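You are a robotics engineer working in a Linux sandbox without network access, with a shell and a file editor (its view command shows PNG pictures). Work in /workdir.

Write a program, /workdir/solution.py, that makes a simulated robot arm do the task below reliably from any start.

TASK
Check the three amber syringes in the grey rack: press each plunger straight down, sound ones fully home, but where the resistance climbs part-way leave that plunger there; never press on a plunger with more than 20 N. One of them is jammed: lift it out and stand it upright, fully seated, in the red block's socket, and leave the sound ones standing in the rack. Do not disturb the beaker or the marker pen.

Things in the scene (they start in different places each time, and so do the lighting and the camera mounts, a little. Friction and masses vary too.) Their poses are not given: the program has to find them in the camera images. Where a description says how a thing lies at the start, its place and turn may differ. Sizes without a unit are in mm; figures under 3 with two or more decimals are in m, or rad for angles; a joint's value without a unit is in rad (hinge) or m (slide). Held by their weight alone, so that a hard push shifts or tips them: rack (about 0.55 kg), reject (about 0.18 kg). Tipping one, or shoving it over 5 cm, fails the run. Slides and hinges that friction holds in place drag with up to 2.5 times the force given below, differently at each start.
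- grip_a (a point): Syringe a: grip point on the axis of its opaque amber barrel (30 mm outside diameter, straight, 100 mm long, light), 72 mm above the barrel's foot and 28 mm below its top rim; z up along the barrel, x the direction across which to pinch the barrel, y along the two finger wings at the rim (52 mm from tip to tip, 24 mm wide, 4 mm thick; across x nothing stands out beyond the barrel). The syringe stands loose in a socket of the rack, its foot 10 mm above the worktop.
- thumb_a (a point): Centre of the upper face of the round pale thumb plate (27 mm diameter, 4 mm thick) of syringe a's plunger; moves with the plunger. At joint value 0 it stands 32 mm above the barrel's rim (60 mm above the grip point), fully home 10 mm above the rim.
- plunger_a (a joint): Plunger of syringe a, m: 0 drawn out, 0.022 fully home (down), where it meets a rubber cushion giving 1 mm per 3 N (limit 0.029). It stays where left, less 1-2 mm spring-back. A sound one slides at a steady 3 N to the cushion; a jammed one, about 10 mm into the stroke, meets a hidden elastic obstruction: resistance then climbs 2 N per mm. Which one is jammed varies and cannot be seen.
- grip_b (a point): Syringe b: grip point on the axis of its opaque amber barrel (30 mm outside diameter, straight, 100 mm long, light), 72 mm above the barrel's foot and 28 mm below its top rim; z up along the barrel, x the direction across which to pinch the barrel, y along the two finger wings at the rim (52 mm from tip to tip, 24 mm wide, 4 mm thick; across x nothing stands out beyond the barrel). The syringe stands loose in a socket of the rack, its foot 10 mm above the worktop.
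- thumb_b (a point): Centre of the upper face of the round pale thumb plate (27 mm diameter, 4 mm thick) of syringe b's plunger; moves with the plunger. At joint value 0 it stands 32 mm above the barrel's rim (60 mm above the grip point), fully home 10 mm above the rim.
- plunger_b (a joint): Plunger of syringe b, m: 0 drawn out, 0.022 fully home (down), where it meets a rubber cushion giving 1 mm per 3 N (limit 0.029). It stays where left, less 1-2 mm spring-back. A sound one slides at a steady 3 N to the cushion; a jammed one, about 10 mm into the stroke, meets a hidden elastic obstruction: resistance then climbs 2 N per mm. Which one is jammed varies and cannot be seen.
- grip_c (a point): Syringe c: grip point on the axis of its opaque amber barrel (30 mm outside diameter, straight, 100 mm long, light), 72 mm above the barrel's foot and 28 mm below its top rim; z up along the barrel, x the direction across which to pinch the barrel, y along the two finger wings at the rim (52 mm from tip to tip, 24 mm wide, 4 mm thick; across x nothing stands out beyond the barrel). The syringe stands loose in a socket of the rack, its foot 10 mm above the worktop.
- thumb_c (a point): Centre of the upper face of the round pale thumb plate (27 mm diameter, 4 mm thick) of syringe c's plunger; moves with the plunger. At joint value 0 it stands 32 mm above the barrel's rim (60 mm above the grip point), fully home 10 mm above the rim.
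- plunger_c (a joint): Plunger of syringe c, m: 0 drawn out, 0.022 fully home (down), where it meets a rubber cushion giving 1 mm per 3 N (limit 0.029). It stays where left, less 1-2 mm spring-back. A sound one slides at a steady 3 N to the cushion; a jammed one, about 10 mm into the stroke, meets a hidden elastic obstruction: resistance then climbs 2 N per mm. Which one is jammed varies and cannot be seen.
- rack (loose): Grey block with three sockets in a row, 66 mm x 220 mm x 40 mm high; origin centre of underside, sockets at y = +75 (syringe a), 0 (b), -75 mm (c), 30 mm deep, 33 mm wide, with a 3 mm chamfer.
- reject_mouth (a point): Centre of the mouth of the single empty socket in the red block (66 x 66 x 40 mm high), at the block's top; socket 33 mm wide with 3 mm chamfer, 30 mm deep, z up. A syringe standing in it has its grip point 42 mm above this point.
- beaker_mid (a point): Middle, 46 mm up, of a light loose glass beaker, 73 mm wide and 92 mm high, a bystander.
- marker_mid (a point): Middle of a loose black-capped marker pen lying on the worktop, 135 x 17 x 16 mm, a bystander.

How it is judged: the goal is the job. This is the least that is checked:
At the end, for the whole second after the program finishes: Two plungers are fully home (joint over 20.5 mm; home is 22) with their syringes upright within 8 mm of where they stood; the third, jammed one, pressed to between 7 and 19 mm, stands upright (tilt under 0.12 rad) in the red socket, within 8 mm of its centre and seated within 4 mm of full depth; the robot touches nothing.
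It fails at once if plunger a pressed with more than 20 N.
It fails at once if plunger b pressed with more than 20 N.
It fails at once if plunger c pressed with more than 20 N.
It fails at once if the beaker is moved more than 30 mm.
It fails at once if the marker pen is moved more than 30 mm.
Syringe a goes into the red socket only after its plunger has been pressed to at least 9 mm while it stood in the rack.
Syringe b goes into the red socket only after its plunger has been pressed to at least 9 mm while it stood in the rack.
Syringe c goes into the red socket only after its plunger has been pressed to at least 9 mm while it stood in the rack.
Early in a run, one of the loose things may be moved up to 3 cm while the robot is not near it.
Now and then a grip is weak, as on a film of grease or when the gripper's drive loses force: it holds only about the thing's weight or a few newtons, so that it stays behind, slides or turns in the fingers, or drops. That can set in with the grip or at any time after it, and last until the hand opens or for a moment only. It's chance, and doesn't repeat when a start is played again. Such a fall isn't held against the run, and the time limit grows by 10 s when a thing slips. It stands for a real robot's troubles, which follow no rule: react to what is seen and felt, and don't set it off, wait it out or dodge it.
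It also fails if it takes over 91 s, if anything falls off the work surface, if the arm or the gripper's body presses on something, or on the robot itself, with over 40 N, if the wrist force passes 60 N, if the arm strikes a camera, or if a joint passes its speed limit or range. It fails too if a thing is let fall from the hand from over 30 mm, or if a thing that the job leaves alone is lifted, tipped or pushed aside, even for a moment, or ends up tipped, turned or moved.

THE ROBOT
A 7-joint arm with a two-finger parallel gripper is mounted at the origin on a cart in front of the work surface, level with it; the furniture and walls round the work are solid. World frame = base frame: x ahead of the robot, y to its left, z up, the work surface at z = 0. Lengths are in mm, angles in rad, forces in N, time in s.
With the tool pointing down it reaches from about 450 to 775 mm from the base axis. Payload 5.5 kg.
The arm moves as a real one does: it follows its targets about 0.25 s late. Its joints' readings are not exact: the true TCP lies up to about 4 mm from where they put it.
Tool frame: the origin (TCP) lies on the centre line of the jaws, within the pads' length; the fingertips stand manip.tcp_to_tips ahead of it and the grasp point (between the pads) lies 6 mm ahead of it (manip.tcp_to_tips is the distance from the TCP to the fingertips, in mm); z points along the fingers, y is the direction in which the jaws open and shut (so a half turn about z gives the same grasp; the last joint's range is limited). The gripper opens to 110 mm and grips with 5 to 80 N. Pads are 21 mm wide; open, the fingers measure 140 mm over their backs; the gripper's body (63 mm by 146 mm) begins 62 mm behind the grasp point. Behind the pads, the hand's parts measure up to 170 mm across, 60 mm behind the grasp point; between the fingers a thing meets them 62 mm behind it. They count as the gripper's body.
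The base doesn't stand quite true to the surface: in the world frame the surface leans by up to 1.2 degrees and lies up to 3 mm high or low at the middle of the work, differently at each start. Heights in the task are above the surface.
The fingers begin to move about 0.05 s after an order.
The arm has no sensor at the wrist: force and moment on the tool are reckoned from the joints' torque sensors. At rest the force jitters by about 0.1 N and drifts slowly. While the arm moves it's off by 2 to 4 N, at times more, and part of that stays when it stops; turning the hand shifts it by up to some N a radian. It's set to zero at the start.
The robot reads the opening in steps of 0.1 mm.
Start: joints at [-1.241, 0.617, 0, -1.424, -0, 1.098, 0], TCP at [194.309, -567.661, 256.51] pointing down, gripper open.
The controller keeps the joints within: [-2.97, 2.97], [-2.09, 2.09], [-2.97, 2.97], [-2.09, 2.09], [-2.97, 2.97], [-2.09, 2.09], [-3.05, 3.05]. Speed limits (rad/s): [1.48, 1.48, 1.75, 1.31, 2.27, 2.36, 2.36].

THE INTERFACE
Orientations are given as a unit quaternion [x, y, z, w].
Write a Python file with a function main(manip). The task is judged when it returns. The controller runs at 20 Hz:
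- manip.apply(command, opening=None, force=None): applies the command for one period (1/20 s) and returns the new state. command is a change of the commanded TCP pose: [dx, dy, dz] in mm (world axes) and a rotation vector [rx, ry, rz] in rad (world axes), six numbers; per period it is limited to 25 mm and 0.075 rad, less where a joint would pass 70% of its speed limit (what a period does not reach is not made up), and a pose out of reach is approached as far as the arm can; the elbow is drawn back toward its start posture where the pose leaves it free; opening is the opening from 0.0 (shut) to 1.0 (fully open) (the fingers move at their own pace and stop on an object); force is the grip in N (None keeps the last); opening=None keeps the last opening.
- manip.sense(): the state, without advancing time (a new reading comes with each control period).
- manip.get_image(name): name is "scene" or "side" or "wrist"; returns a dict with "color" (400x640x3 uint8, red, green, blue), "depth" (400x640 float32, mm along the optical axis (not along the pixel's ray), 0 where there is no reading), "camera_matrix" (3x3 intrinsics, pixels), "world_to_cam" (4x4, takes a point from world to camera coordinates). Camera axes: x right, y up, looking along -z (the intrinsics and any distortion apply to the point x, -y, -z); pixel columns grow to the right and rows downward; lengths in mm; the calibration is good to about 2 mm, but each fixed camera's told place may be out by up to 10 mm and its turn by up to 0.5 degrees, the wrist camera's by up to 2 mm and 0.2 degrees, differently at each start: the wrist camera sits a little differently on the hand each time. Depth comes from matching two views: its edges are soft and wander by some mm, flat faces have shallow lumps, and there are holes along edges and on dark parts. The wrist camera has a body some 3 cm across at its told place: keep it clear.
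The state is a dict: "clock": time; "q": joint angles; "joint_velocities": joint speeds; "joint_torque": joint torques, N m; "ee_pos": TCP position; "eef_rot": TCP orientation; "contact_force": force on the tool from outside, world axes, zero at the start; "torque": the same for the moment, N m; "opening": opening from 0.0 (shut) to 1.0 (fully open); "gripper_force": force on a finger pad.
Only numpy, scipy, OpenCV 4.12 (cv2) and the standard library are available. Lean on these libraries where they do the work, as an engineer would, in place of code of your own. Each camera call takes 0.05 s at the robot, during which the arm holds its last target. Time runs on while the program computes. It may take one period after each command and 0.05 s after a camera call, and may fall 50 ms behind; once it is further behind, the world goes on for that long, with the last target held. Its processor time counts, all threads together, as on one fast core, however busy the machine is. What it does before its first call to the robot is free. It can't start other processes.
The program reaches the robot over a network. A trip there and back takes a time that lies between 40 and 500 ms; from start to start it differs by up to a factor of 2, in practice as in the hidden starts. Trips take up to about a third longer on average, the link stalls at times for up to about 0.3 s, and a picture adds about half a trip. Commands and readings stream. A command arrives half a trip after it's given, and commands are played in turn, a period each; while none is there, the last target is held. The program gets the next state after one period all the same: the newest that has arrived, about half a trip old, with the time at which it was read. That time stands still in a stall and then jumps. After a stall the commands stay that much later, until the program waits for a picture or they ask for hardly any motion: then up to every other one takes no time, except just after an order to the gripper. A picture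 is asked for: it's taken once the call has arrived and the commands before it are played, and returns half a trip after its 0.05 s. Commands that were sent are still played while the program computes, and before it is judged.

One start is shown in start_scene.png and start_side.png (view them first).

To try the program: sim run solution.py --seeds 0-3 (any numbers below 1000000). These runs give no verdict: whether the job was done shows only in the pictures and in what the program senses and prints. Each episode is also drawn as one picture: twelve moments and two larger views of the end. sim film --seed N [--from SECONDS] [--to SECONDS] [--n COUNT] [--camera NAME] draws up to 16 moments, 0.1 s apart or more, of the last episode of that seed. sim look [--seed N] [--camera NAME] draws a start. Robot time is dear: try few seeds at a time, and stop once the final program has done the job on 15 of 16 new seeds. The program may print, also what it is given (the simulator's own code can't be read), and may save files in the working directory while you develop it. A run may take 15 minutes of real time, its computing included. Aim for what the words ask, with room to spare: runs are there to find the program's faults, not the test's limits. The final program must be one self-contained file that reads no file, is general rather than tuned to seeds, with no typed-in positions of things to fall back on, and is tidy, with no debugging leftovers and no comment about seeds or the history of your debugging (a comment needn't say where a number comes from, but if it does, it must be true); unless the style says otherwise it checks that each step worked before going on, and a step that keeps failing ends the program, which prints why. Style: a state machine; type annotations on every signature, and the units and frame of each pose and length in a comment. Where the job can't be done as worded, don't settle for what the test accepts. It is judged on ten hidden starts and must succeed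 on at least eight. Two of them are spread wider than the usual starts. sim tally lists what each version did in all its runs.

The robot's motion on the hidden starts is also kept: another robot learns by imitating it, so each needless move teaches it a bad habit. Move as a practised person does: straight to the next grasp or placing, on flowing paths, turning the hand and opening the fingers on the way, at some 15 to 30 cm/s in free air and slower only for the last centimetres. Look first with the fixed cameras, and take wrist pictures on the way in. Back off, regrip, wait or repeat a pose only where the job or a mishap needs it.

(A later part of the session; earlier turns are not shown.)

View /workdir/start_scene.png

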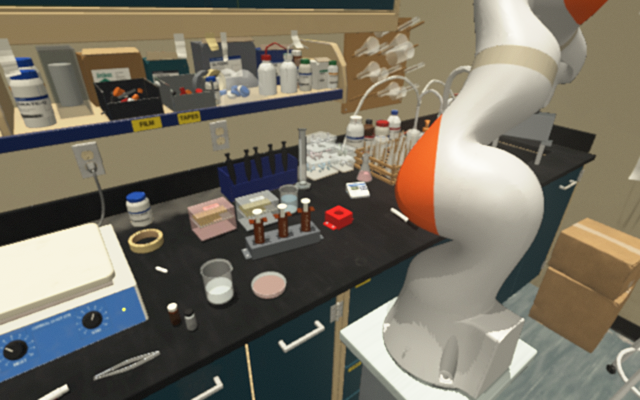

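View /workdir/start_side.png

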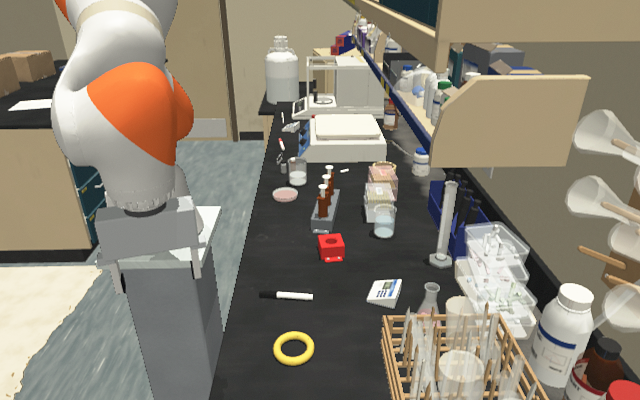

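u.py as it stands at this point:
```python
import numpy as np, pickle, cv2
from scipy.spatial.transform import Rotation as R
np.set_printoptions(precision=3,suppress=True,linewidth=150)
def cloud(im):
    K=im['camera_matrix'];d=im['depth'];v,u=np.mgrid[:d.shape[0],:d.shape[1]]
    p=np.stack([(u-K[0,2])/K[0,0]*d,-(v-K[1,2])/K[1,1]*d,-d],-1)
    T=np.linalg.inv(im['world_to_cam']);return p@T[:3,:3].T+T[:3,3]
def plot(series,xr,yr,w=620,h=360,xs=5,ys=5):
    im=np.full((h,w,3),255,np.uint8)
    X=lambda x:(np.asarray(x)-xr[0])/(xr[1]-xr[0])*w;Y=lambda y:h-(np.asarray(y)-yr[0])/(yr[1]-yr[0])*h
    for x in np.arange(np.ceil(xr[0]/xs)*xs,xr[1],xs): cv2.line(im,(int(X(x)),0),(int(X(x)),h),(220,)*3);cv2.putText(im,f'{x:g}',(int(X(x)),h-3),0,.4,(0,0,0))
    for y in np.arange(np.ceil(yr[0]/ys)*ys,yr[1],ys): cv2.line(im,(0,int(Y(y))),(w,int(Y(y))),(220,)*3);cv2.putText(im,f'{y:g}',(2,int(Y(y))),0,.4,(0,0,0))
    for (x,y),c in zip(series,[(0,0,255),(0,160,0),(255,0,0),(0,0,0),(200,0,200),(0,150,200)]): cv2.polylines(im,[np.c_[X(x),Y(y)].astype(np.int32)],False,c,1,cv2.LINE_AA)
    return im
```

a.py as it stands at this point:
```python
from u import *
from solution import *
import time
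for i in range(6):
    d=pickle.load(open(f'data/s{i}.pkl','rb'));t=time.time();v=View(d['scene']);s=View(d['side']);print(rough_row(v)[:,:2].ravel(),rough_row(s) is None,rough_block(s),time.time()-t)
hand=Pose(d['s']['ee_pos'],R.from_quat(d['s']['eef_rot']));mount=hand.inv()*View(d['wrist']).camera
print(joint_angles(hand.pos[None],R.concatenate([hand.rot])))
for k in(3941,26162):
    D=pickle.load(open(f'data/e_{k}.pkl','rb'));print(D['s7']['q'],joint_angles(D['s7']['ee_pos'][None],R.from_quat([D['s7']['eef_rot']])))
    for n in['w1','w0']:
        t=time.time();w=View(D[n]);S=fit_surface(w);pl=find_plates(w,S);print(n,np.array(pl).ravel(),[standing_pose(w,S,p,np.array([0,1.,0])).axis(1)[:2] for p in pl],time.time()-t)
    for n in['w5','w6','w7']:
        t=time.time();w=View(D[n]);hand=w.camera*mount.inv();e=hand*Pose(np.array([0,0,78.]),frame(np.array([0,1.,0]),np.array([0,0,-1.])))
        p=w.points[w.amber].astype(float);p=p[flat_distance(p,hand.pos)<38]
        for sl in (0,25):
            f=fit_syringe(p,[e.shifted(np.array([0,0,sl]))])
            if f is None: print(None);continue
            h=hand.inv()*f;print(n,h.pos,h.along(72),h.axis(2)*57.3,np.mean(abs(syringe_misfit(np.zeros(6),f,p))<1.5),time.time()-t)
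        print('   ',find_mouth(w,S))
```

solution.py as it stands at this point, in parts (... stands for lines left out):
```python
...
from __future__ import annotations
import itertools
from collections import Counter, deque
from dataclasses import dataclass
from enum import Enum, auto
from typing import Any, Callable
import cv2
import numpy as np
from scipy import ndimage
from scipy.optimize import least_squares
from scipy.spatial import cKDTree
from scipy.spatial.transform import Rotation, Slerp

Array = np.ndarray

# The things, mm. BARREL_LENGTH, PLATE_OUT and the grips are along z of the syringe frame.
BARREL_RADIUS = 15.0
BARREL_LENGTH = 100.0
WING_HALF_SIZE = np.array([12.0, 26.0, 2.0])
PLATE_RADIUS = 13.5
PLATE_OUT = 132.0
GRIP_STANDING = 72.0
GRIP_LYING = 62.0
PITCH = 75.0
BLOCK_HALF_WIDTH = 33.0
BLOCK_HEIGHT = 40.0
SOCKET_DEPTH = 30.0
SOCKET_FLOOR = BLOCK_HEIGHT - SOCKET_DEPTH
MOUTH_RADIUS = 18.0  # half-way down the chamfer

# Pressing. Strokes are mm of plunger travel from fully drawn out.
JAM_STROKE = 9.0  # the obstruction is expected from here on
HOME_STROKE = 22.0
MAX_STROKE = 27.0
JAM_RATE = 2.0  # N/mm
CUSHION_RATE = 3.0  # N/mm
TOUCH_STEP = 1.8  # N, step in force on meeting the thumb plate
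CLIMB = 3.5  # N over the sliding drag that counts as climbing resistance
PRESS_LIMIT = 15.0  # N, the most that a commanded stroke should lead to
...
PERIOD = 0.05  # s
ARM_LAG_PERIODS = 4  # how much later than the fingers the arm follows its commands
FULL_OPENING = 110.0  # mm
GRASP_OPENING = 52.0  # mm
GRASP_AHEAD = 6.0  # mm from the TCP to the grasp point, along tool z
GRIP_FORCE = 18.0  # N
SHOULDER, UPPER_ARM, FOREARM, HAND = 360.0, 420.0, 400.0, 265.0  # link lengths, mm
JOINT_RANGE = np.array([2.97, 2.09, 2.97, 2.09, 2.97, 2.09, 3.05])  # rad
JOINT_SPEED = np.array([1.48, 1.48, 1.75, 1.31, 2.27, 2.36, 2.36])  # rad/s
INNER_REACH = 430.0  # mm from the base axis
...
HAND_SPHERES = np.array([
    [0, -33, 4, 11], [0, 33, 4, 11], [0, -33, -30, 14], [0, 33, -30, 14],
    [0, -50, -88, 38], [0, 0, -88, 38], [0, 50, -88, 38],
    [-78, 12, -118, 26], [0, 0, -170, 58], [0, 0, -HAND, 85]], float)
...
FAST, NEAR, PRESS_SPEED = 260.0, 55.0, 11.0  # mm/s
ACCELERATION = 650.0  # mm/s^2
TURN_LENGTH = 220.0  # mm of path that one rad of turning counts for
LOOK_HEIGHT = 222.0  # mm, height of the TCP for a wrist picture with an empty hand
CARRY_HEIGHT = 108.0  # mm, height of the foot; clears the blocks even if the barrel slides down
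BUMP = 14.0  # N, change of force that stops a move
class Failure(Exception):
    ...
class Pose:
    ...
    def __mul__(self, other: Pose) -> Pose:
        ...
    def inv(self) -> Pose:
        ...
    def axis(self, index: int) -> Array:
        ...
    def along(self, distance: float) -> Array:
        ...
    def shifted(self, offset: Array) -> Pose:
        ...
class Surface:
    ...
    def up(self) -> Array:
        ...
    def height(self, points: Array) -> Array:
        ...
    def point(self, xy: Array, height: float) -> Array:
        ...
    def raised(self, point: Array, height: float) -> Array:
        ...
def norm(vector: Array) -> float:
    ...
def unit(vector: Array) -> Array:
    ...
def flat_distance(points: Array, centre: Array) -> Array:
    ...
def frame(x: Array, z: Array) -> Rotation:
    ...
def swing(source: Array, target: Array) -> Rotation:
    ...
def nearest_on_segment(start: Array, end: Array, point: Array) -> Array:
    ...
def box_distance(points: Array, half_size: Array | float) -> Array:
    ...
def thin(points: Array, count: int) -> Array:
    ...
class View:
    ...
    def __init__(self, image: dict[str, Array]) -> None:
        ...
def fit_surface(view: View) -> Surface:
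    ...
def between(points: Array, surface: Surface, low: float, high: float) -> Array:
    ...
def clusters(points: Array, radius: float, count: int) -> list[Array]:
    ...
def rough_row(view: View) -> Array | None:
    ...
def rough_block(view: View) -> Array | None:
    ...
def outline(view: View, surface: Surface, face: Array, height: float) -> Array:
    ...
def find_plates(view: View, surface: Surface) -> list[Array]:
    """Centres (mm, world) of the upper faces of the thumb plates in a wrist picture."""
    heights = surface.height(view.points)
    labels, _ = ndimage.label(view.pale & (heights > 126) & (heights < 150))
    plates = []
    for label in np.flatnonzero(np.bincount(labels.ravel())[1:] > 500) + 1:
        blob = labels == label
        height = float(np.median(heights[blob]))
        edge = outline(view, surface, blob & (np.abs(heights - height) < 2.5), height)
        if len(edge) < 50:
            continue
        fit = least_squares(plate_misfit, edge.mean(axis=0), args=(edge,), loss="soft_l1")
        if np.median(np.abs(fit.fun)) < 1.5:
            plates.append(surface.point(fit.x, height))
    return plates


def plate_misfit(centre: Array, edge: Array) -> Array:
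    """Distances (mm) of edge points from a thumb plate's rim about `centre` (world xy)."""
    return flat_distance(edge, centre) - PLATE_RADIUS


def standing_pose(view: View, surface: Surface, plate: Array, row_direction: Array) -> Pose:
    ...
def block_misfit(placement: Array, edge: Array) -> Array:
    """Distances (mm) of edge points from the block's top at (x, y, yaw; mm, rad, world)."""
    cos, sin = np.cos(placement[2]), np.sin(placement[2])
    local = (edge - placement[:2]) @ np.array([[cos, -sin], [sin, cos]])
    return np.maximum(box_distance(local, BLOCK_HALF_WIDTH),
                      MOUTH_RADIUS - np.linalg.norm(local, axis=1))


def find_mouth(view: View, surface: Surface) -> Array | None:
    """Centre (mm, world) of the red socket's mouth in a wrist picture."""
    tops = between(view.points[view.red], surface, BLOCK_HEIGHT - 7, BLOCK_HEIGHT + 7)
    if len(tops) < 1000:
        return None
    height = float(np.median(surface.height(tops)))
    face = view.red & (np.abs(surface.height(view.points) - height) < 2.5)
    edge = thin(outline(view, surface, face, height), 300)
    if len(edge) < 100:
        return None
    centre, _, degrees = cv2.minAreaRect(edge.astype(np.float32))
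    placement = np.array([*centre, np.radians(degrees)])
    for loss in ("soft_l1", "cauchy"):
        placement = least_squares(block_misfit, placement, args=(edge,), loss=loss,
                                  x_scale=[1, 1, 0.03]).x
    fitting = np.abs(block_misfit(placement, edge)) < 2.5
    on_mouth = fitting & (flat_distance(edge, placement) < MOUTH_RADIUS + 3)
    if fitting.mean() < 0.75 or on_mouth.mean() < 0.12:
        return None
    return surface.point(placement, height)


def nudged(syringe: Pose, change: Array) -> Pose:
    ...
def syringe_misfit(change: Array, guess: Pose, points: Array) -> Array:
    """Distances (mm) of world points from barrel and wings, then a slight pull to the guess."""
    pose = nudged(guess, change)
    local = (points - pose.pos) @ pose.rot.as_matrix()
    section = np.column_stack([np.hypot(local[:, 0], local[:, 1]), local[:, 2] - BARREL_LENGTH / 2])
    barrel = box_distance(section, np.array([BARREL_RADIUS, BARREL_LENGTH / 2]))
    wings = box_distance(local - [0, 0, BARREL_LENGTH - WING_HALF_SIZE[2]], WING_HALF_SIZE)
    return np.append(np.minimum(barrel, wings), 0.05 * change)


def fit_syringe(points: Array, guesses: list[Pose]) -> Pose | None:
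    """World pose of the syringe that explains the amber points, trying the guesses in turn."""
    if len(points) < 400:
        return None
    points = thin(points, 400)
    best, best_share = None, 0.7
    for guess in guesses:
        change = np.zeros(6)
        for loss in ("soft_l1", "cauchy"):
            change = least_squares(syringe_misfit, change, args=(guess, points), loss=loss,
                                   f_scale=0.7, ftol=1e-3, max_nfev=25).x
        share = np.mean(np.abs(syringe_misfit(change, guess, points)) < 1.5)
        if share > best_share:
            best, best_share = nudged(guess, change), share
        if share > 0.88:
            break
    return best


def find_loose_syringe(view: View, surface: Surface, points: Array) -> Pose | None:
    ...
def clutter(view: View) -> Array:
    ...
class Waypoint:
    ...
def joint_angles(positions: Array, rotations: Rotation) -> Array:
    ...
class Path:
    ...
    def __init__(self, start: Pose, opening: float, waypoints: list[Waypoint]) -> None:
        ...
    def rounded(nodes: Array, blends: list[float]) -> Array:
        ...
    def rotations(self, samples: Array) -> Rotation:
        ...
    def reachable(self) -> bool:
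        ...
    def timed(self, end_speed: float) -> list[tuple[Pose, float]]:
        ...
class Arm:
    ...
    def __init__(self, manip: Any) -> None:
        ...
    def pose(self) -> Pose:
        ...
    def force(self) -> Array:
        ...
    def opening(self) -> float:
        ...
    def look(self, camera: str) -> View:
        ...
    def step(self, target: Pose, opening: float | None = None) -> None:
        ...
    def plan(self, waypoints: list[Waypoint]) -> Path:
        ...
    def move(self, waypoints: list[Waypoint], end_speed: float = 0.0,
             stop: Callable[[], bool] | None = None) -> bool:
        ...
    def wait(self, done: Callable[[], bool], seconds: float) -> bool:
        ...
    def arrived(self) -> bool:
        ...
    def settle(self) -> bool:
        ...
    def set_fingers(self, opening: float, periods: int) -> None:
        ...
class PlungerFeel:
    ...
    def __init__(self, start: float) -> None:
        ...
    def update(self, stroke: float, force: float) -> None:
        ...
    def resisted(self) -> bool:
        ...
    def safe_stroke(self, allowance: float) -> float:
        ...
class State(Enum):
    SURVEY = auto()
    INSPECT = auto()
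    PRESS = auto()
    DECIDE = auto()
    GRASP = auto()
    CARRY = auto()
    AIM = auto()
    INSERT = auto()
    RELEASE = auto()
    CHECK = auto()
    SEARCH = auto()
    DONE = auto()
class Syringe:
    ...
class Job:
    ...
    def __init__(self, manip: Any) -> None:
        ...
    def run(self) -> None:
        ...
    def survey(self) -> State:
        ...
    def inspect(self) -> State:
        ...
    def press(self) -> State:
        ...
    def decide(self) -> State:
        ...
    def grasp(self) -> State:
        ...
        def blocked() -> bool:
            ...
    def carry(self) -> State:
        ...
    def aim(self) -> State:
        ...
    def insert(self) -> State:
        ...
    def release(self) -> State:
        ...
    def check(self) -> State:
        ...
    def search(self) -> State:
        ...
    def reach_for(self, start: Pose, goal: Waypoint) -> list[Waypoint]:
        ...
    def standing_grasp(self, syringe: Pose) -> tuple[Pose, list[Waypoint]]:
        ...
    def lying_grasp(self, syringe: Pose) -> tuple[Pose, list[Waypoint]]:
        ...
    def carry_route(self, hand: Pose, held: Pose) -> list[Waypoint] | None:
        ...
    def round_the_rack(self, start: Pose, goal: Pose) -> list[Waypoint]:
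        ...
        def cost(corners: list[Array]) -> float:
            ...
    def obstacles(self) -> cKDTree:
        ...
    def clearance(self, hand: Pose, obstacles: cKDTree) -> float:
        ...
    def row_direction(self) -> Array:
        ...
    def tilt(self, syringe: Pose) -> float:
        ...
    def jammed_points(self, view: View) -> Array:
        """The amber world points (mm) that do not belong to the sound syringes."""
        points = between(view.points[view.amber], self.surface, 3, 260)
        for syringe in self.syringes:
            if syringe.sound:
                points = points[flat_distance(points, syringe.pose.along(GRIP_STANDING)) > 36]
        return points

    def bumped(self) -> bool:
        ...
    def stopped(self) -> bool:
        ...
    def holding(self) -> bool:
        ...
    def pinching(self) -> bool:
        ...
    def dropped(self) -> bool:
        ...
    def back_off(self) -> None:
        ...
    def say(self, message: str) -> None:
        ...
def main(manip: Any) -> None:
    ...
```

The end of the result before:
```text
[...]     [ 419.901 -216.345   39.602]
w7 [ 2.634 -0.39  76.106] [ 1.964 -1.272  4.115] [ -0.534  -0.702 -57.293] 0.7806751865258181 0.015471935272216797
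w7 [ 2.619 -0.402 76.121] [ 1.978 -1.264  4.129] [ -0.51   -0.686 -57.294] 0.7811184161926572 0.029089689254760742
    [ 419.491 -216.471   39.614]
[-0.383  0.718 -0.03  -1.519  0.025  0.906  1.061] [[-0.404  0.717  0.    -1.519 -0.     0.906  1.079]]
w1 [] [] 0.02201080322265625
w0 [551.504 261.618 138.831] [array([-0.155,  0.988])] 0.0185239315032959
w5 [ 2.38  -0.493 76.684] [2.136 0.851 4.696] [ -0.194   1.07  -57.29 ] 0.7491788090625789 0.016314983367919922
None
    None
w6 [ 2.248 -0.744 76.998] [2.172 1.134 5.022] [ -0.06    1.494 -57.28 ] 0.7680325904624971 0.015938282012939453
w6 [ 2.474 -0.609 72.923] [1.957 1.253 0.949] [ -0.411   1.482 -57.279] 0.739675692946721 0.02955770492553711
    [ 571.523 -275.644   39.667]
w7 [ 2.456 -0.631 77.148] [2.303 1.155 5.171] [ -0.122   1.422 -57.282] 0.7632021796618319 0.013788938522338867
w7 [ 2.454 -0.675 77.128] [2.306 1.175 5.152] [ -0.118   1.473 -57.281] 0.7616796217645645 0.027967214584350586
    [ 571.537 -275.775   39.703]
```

```bash
cd /workdir; cat > b.py <<'E'
from u import *
from solution import *
d=pickle.load(open(f'data/s0.pkl','rb'))
hand=Pose(d['s']['ee_pos'],R.from_quat(d['s']['eef_rot']));mount=hand.inv()*View(d['wrist']).camera
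o=[]
for k in(3941,26162):
    D=pickle.load(open(f'data/e_{k}.pkl','rb'));w=View(D['w1']);S=fit_surface(w);H=S.height(w.points)
    labels,_=ndimage.label(w.pale&(H>126)&(H<150));im=D['w1']['color'][...,::-1].copy()
    for l in np.flatnonzero(np.bincount(labels.ravel())[1:] > 500) + 1:
        b=labels==l;h=np.median(H[b]);f=b&(abs(H-h)<2.5);e=outline(w,S,f,h);im[b]=(255,0,0);im[f]=(0,255,0)
        fit=least_squares(plate_misfit,e.mean(0),args=(e,),loss='soft_l1');print(b.sum(),len(e),e.dtype,fit.x,np.percentile(fit.fun,[10,50,90]))
    w=View(D['w7']);hand=w.camera*mount.inv();e=hand*Pose(np.array([0,0,78.]),frame(np.array([0,1.,0]),np.array([0,0,-1.])))
    m=w.amber&(flat_distance(w.points,hand.pos)<38);p=w.points[m].astype(float);f=fit_syringe(p,[e]);r=syringe_misfit(np.zeros(6),f,p)[:-6]
    im2=D['w7']['color'][...,::-1].copy();im2[m]=cv2.applyColorMap(np.clip(128+r*40,0,255).astype(np.uint8)[:,None],cv2.COLORMAP_JET)[:,0]
    loc=(p-f.pos)@f.rot.as_matrix();im3=np.full((700,400,3),255,np.uint8);im3[np.clip(660-loc[:,2]*6,0,699).astype(int),np.clip(np.hypot(loc[:,0],loc[:,1])*12,0,399).astype(int)]=0;im3[:,180]=(0,0,255);im3[[60,660]]=(0,0,255)
    o.append(np.hstack([cv2.resize(i[50:,220:480],None,fx=2,fy=2,interpolation=0) for i in(im,im2)]+[im3]))
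cv2.imwrite('pics/f.png',np.vstack(o))
E
python3 b.py
```

View /workdir/pics/f.png

```text
2953 229 float64 [483.177  55.025] [-2.104 -1.594 -1.185]
2105 193 float64 [505.451 125.898] [-2.359 -1.805 -0.97 ]
1251 92 float64 [529.719 198.473] [-1.835 -0.547  1.181]
2798 228 float64 [564.966 112.455] [-2.318 -1.649 -1.08 ]
2037 190 float64 [557.392 185.966] [-2.736 -1.791 -1.065]
1462 160 float64 [553.705 260.005] [-4.086 -1.676 -0.922]
```

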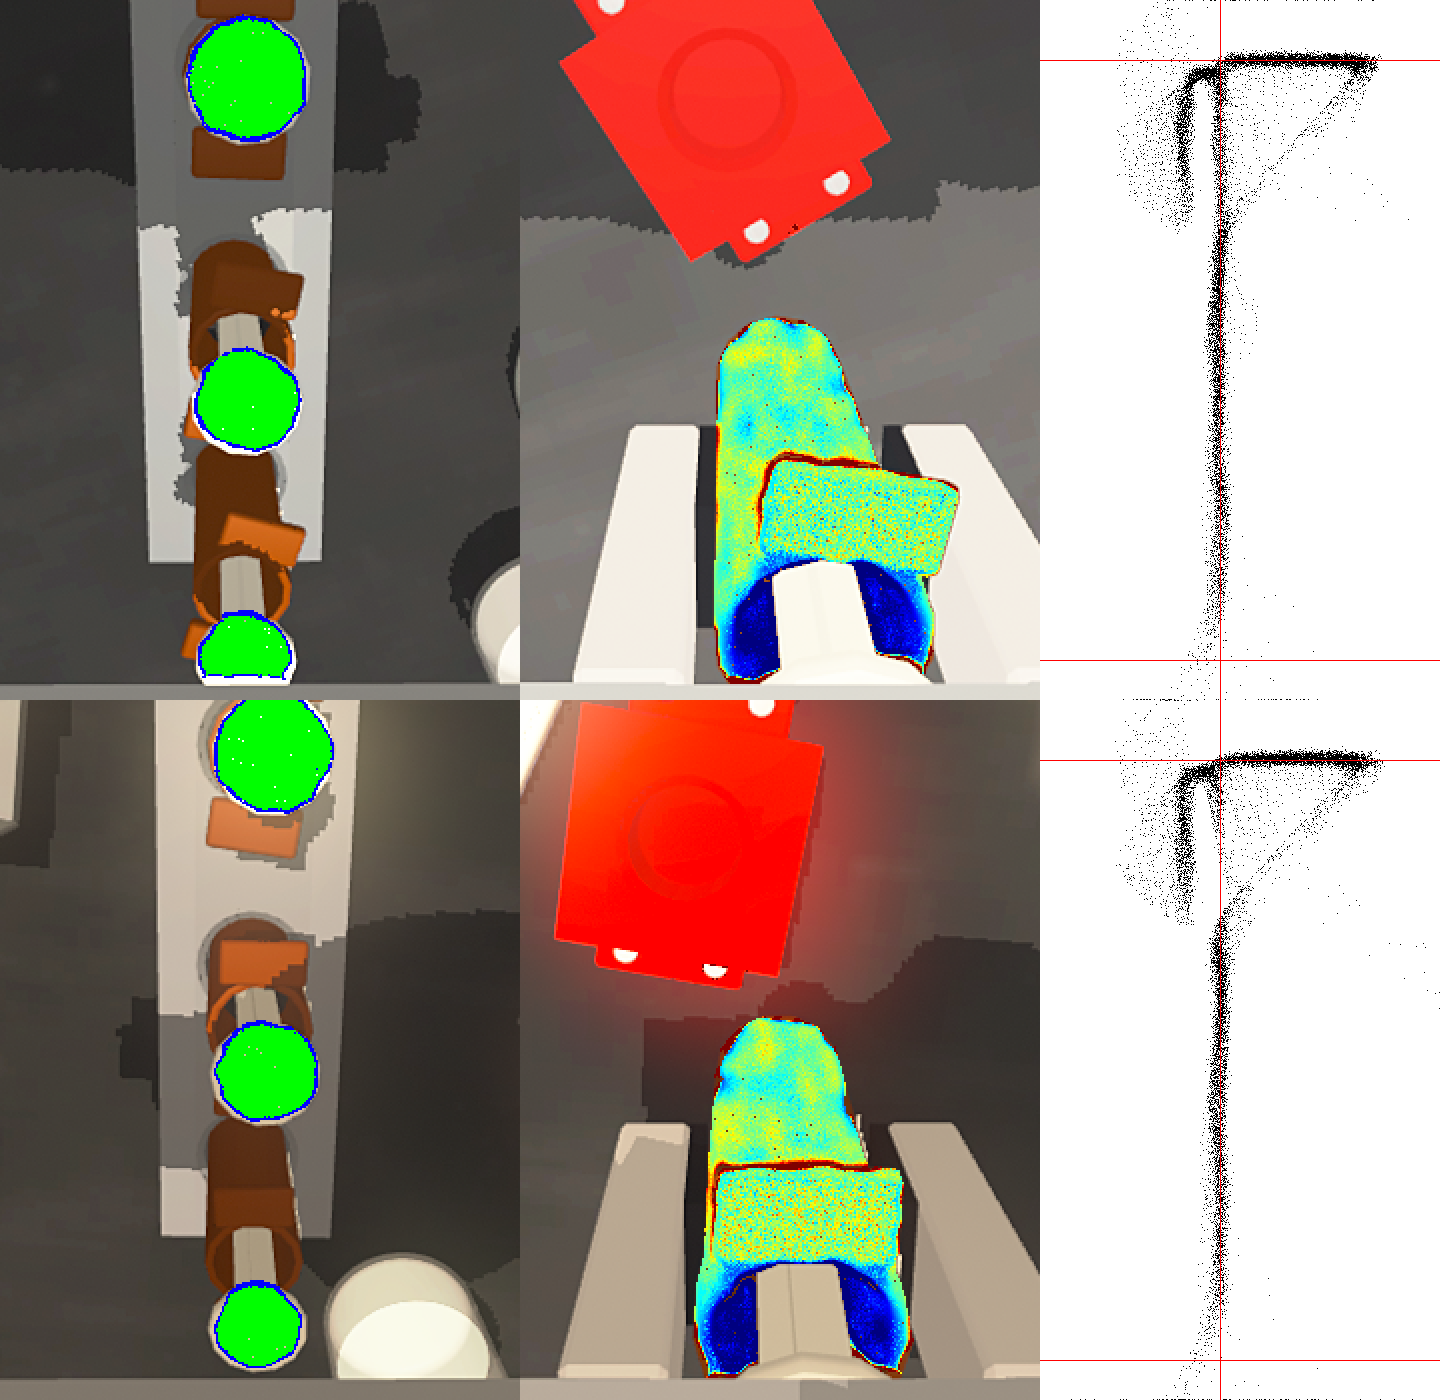

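```bash
cd /workdir; cat > ed.py <<'E'
def ed(*pairs):
    s=open('/workdir/solution.py').read()
    for a,b in pairs:
        assert s.count(a)==1,(s.count(a),a)
        s=s.replace(a,b)
    open('/workdir/solution.py','w').write(s)
E
python3 - <<'E'
from ed import ed
ed(("WING_HALF_SIZE = np.array([12.0, 26.0, 2.0])","BORE_START = 70.0  # from here up the cameras can see into the barrel\nWING_HALF_SIZE = np.array([12.0, 26.0, 0.0])  # the wings' upper face"),
("MOUTH_RADIUS = 18.0  # half-way down the chamfer","MOUTH_RADIUS = 18.5  # on the chamfer\nEDGE_LOSS = 1.6  # soft depth edges shrink a face by this much all round"),
("centre) - PLATE_RADIUS\n","centre) - (PLATE_RADIUS - EDGE_LOSS)\n"),
("local, BLOCK_HALF_WIDTH)","local, BLOCK_HALF_WIDTH - EDGE_LOSS)"),
("view.pale & (heights > 126)","view.valid & (heights > 126)"),
("""    wings = box_distance(local - [0, 0, BARREL_LENGTH - WING_HALF_SIZE[2]], WING_HALF_SIZE)
""","""    barrel = np.where(local[:, 2] > BORE_START, np.maximum(barrel, 0), barrel)
    wings = box_distance(local - [0, 0, BARREL_LENGTH], WING_HALF_SIZE)
"""),
("    face = view.red & (np.abs(surface.height(view.points) - height) < 2.5)\n","""    # Glare can wash the colour out, so the face is the level patch that holds the most red.
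    labels, _ = ndimage.label(view.valid & (np.abs(surface.height(view.points) - height) < 2.5))
    face = labels == 1 + np.bincount(labels[view.red], minlength=2)[1:].argmax()
"""),
("""        points = between(view.points[view.amber], self.surface, 3, 260)
""","""        points = between(view.points[view.amber], self.surface, 3, 260)
        on_block = ((flat_distance(points, self.mouth) < 1.5 * BLOCK_HALF_WIDTH)
                    & (np.abs(self.surface.height(points) - BLOCK_HEIGHT) < 3))
        points = points[~on_block]  # glare turns the red top amber
"""),
("best, best_share = None, 0.7","best, best_share = None, 0.6"),("share > 0.88","share > 0.85"))
E
python3 a.py | tail -n +8; cat solution.py devtail.py > dev.py; sim run dev.py --seeds 0-3
```

```text
[-0.308  0.481 -0.057 -1.95   0.04   0.712  1.505] [[-0.354  0.479  0.    -1.95  -0.     0.712  1.539]]
w1 [483.035  54.774 144.301 505.644 125.82  143.919 528.971 196.538 143.147] [array([-0.339, -0.941]), array([-0.46 , -0.888]), array([-0.58 , -0.814])] 0.04381823539733887
w0 [483.188  54.818 144.26  505.715 125.682 143.859] [array([-0.348, -0.937]), array([-0.528, -0.849])] 0.024323225021362305
w5 [ 3.5   -1.086 75.852] [ 1.62  -1.001  3.877] [ -1.497   0.068 -57.28 ] 0.9368726474278545 0.02471017837524414
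w5 [ 8.287  0.33  59.734] [ -4.799  -2.17  -11.022] [-10.414  -1.989 -56.311] 0.6537797992471769 0.04031777381896973
    None
w6 [ 3.468 -0.501 75.937] [ 1.655 -0.955  3.962] [ -1.443  -0.361 -57.281] 0.9345264727815064 0.026330232620239258
w6 [ 3.469 -0.498 75.936] [ 1.654 -0.957  3.961] [ -1.445  -0.366 -57.281] 0.9346010439970172 0.04856133460998535
    [ 419.985 -216.112   39.605]
w7 [ 2.839 -0.494 76.062] [ 1.875 -1.139  4.071] [ -0.767  -0.513 -57.293] 0.9332200635295855 0.022269725799560547
w7 [ 2.838 -0.495 76.062] [ 1.876 -1.138  4.072] [ -0.766  -0.512 -57.293] 0.9332200635295855 0.043091773986816406
    [ 419.621 -216.1     39.619]
[-0.383  0.718 -0.03  -1.519  0.025  0.906  1.061] [[-0.404  0.717  0.    -1.519 -0.     0.906  1.079]]
w1 [564.717 112.191 138.039 558.108 185.707 140.702 552.446 259.776 138.775] [array([-0.062, -0.998]), array([-0.052,  0.999]), array([-0.08 ,  0.997])] 0.02931690216064453
w0 [564.676 112.191 138.132 558.686 185.759 140.559 551.938 259.69  138.822] [array([-0.078, -0.997]), array([-0.026,  1.   ]), array([-0.146,  0.989])] 0.024396181106567383
w5 [ 2.855 -0.846 76.509] [1.909 1.075 4.54 ] [ -0.753   1.528 -57.275] 0.9286616693337826 0.020661354064941406
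w5 [ 7.635  1.193 52.436] [ -5.819   1.05  -18.295] [-10.708  -0.114 -56.291] 0.6370757180156658 0.03502535820007324
    None
w6 [ 2.647 -0.735 76.815] [1.883 1.223 4.845] [ -0.608   1.558 -57.276] 0.9269909737199457 0.018388748168945312
w6 [ 2.611 -0.735 76.839] [1.913 1.218 4.868] [ -0.555   1.554 -57.276] 0.9268312165508428 0.03815460205078125
    [ 570.857 -274.829   39.676]
w7 [ 2.8   -0.851 76.987] [2.068 1.35  5.024] [ -0.583   1.752 -57.27 ] 0.9245131821460053 0.021096229553222656
w7 [ 2.787 -0.841 76.996] [2.081 1.343 5.033] [ -0.562   1.738 -57.271] 0.9242727782674894 0.04082655906677246
    [ 570.862 -274.97    39.713]
seed 0: ran (35.13 s, 0.09 s of it while the program computed)
  peaks (forces smoothed over 0.04 s; joint_speed as a share of its limit): {'wrist_N': 12.74, 'joint_speed': 0.36}
  printed:
       row [[484.0, 56.0], [506.0, 127.0], [530.0, 198.0]] strokes [0.26 1.54 3.04] rough mouth [ 411.87 -199.69   33.92]
      9.0 s  plunger home at 23.1 mm, 9.0 N
       herr 1.17
     11.8 s  plunger jammed at 11.7 mm, 9.3 N
       herr 1.23
     16.5 s  plunger home at 23.4 mm, 8.1 N
       herr 1.31
       grasp held [ 0.  0. 78.] [  0.    0.  -57.3] mouth [ 411.87 -199.69   33.92] open 28.5
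       aim held [ 1.57 -0.5  78.13] [ -0.44  -0.43 -57.3 ] mouth [ 419.66 -216.     39.51] open 28.5
     25.7 s  the syringe is at [ 422. -211.   14.], tilted by 0.15 rad
       grasp held [ 0.19  0.03 78.01] [ -0.    0.  -57.3] mouth [ 419.66 -216.     39.51] open 29.3
       aim held [-5.63 -1.14 81.3 ] [  7.98   0.13 -56.74] mouth [ 419.69 -216.62   39.57] open 29.3
     33.7 s  done: the jammed syringe stands 28.4 mm deep in the red socket, tilted by 0.047 rad
       key 3941
seed 1: ran (27.01 s, 0.12 s of it while the program computed)
  peaks (forces smoothed over 0.04 s; joint_speed as a share of its limit): {'wrist_N': 13.08, 'joint_speed': 0.42}
  printed:
       row [[563.0, 112.0], [557.0, 186.0], [550.0, 260.0]] strokes [3.59 1.19 3.19] rough mouth [ 547.59 -275.61   32.12]
      7.3 s  plunger jammed at 12.7 mm, 10.1 N
       herr 0.28
     11.9 s  plunger home at 24.2 mm, 10.9 N
       herr 0.06
     16.2 s  plunger home at 23.7 mm, 8.5 N
       herr -0.09
       grasp held [-0.  0. 78.] [ -0.    0.  -57.3] mouth [ 547.59 -275.61   32.12] open 28.5
       aim held [ 2.23 -0.13 78.44] [ -0.73   1.13 -57.28] mouth [ 570.83 -274.8    39.68] open 28.5
     25.5 s  done: the jammed syringe stands 27.4 mm deep in the red socket, tilted by 0.117 rad
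       key 26162
seed 2: ran (33.2 s)
  peaks (forces smoothed over 0.04 s; joint_speed as a share of its limit): {'wrist_N': 12.61, 'joint_speed': 0.36}
  printed:
       row [[551.0, -26.0], [544.0, 48.0], [538.0, 123.0]] strokes [3.13 4.23 0.74] rough mouth [ 439.13 -262.7    33.53]
      9.0 s  plunger home at 23.5 mm, 9.7 N
       herr 1.77
     13.3 s  plunger home at 23.3 mm, 11.6 N
       herr 1.82
     16.0 s  plunger jammed at 11.7 mm, 11.1 N
       herr 1.93
       grasp held [-0.  0. 78.] [ -0.   -0.  -57.3] mouth [ 439.13 -262.7    33.53] open 28.5
       aim held [ 0.51 -0.38 79.29] [  0.07  -0.19 -57.3 ] mouth [ 448.27 -257.     34.66] open 28.5
     23.9 s  the syringe is at [ 449. -250.   10.], tilted by 0.18 rad
       grasp held [ 0.35  0.02 78.03] [  0.    0.  -57.3] mouth [ 448.27 -257.     34.66] open 29.3
       aim held [-6.68 -0.86 82.96] [  9.87   0.25 -56.44] mouth [ 447.93 -257.83   34.66] open 29.3
     31.8 s  done: the jammed syringe stands 28.7 mm deep in the red socket, tilted by 0.029 rad
       key 12804
seed 3: ran (26.26 s, 0.05 s of it while the program computed)
  peaks (forces smoothed over 0.04 s; joint_speed as a share of its limit): {'wrist_N': 10.65, 'joint_speed': 0.36}
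  printed:
       row [[484.0, -108.0], [481.0, -33.0], [479.0, 40.0]] strokes [5.33 4.   1.09] rough mouth [ 380.57 -279.36   26.54]
      7.0 s  plunger jammed at 12.3 mm, 9.6 N
       herr -0.94
     11.6 s  plunger home at 24.3 mm, 7.4 N
       herr -0.81
     16.1 s  plunger home at 24.2 mm, 9.4 N
       herr -0.55
       grasp held [ 0. -0. 78.] [  0.    0.  -57.3] mouth [ 380.57 -279.36   26.54] open 28.5
       aim held [ 2.19 -0.89 80.85] [ -0.04   0.76 -57.3 ] mouth [ 399.28 -277.16   36.21] open 28.5
     24.9 s  done: the jammed syringe stands 28.6 mm deep in the red socket, tilted by 0.074 rad
       key 87973
seed 0 drawn, picture: /workdir/pics/film_12_0.png
seed 1 drawn, picture: /workdir/pics/film_12_1.png
seed 2 drawn, picture: /workdir/pics/film_12_2.png
seed 3 drawn, picture: /workdir/pics/film_12_3.png
4 run
```

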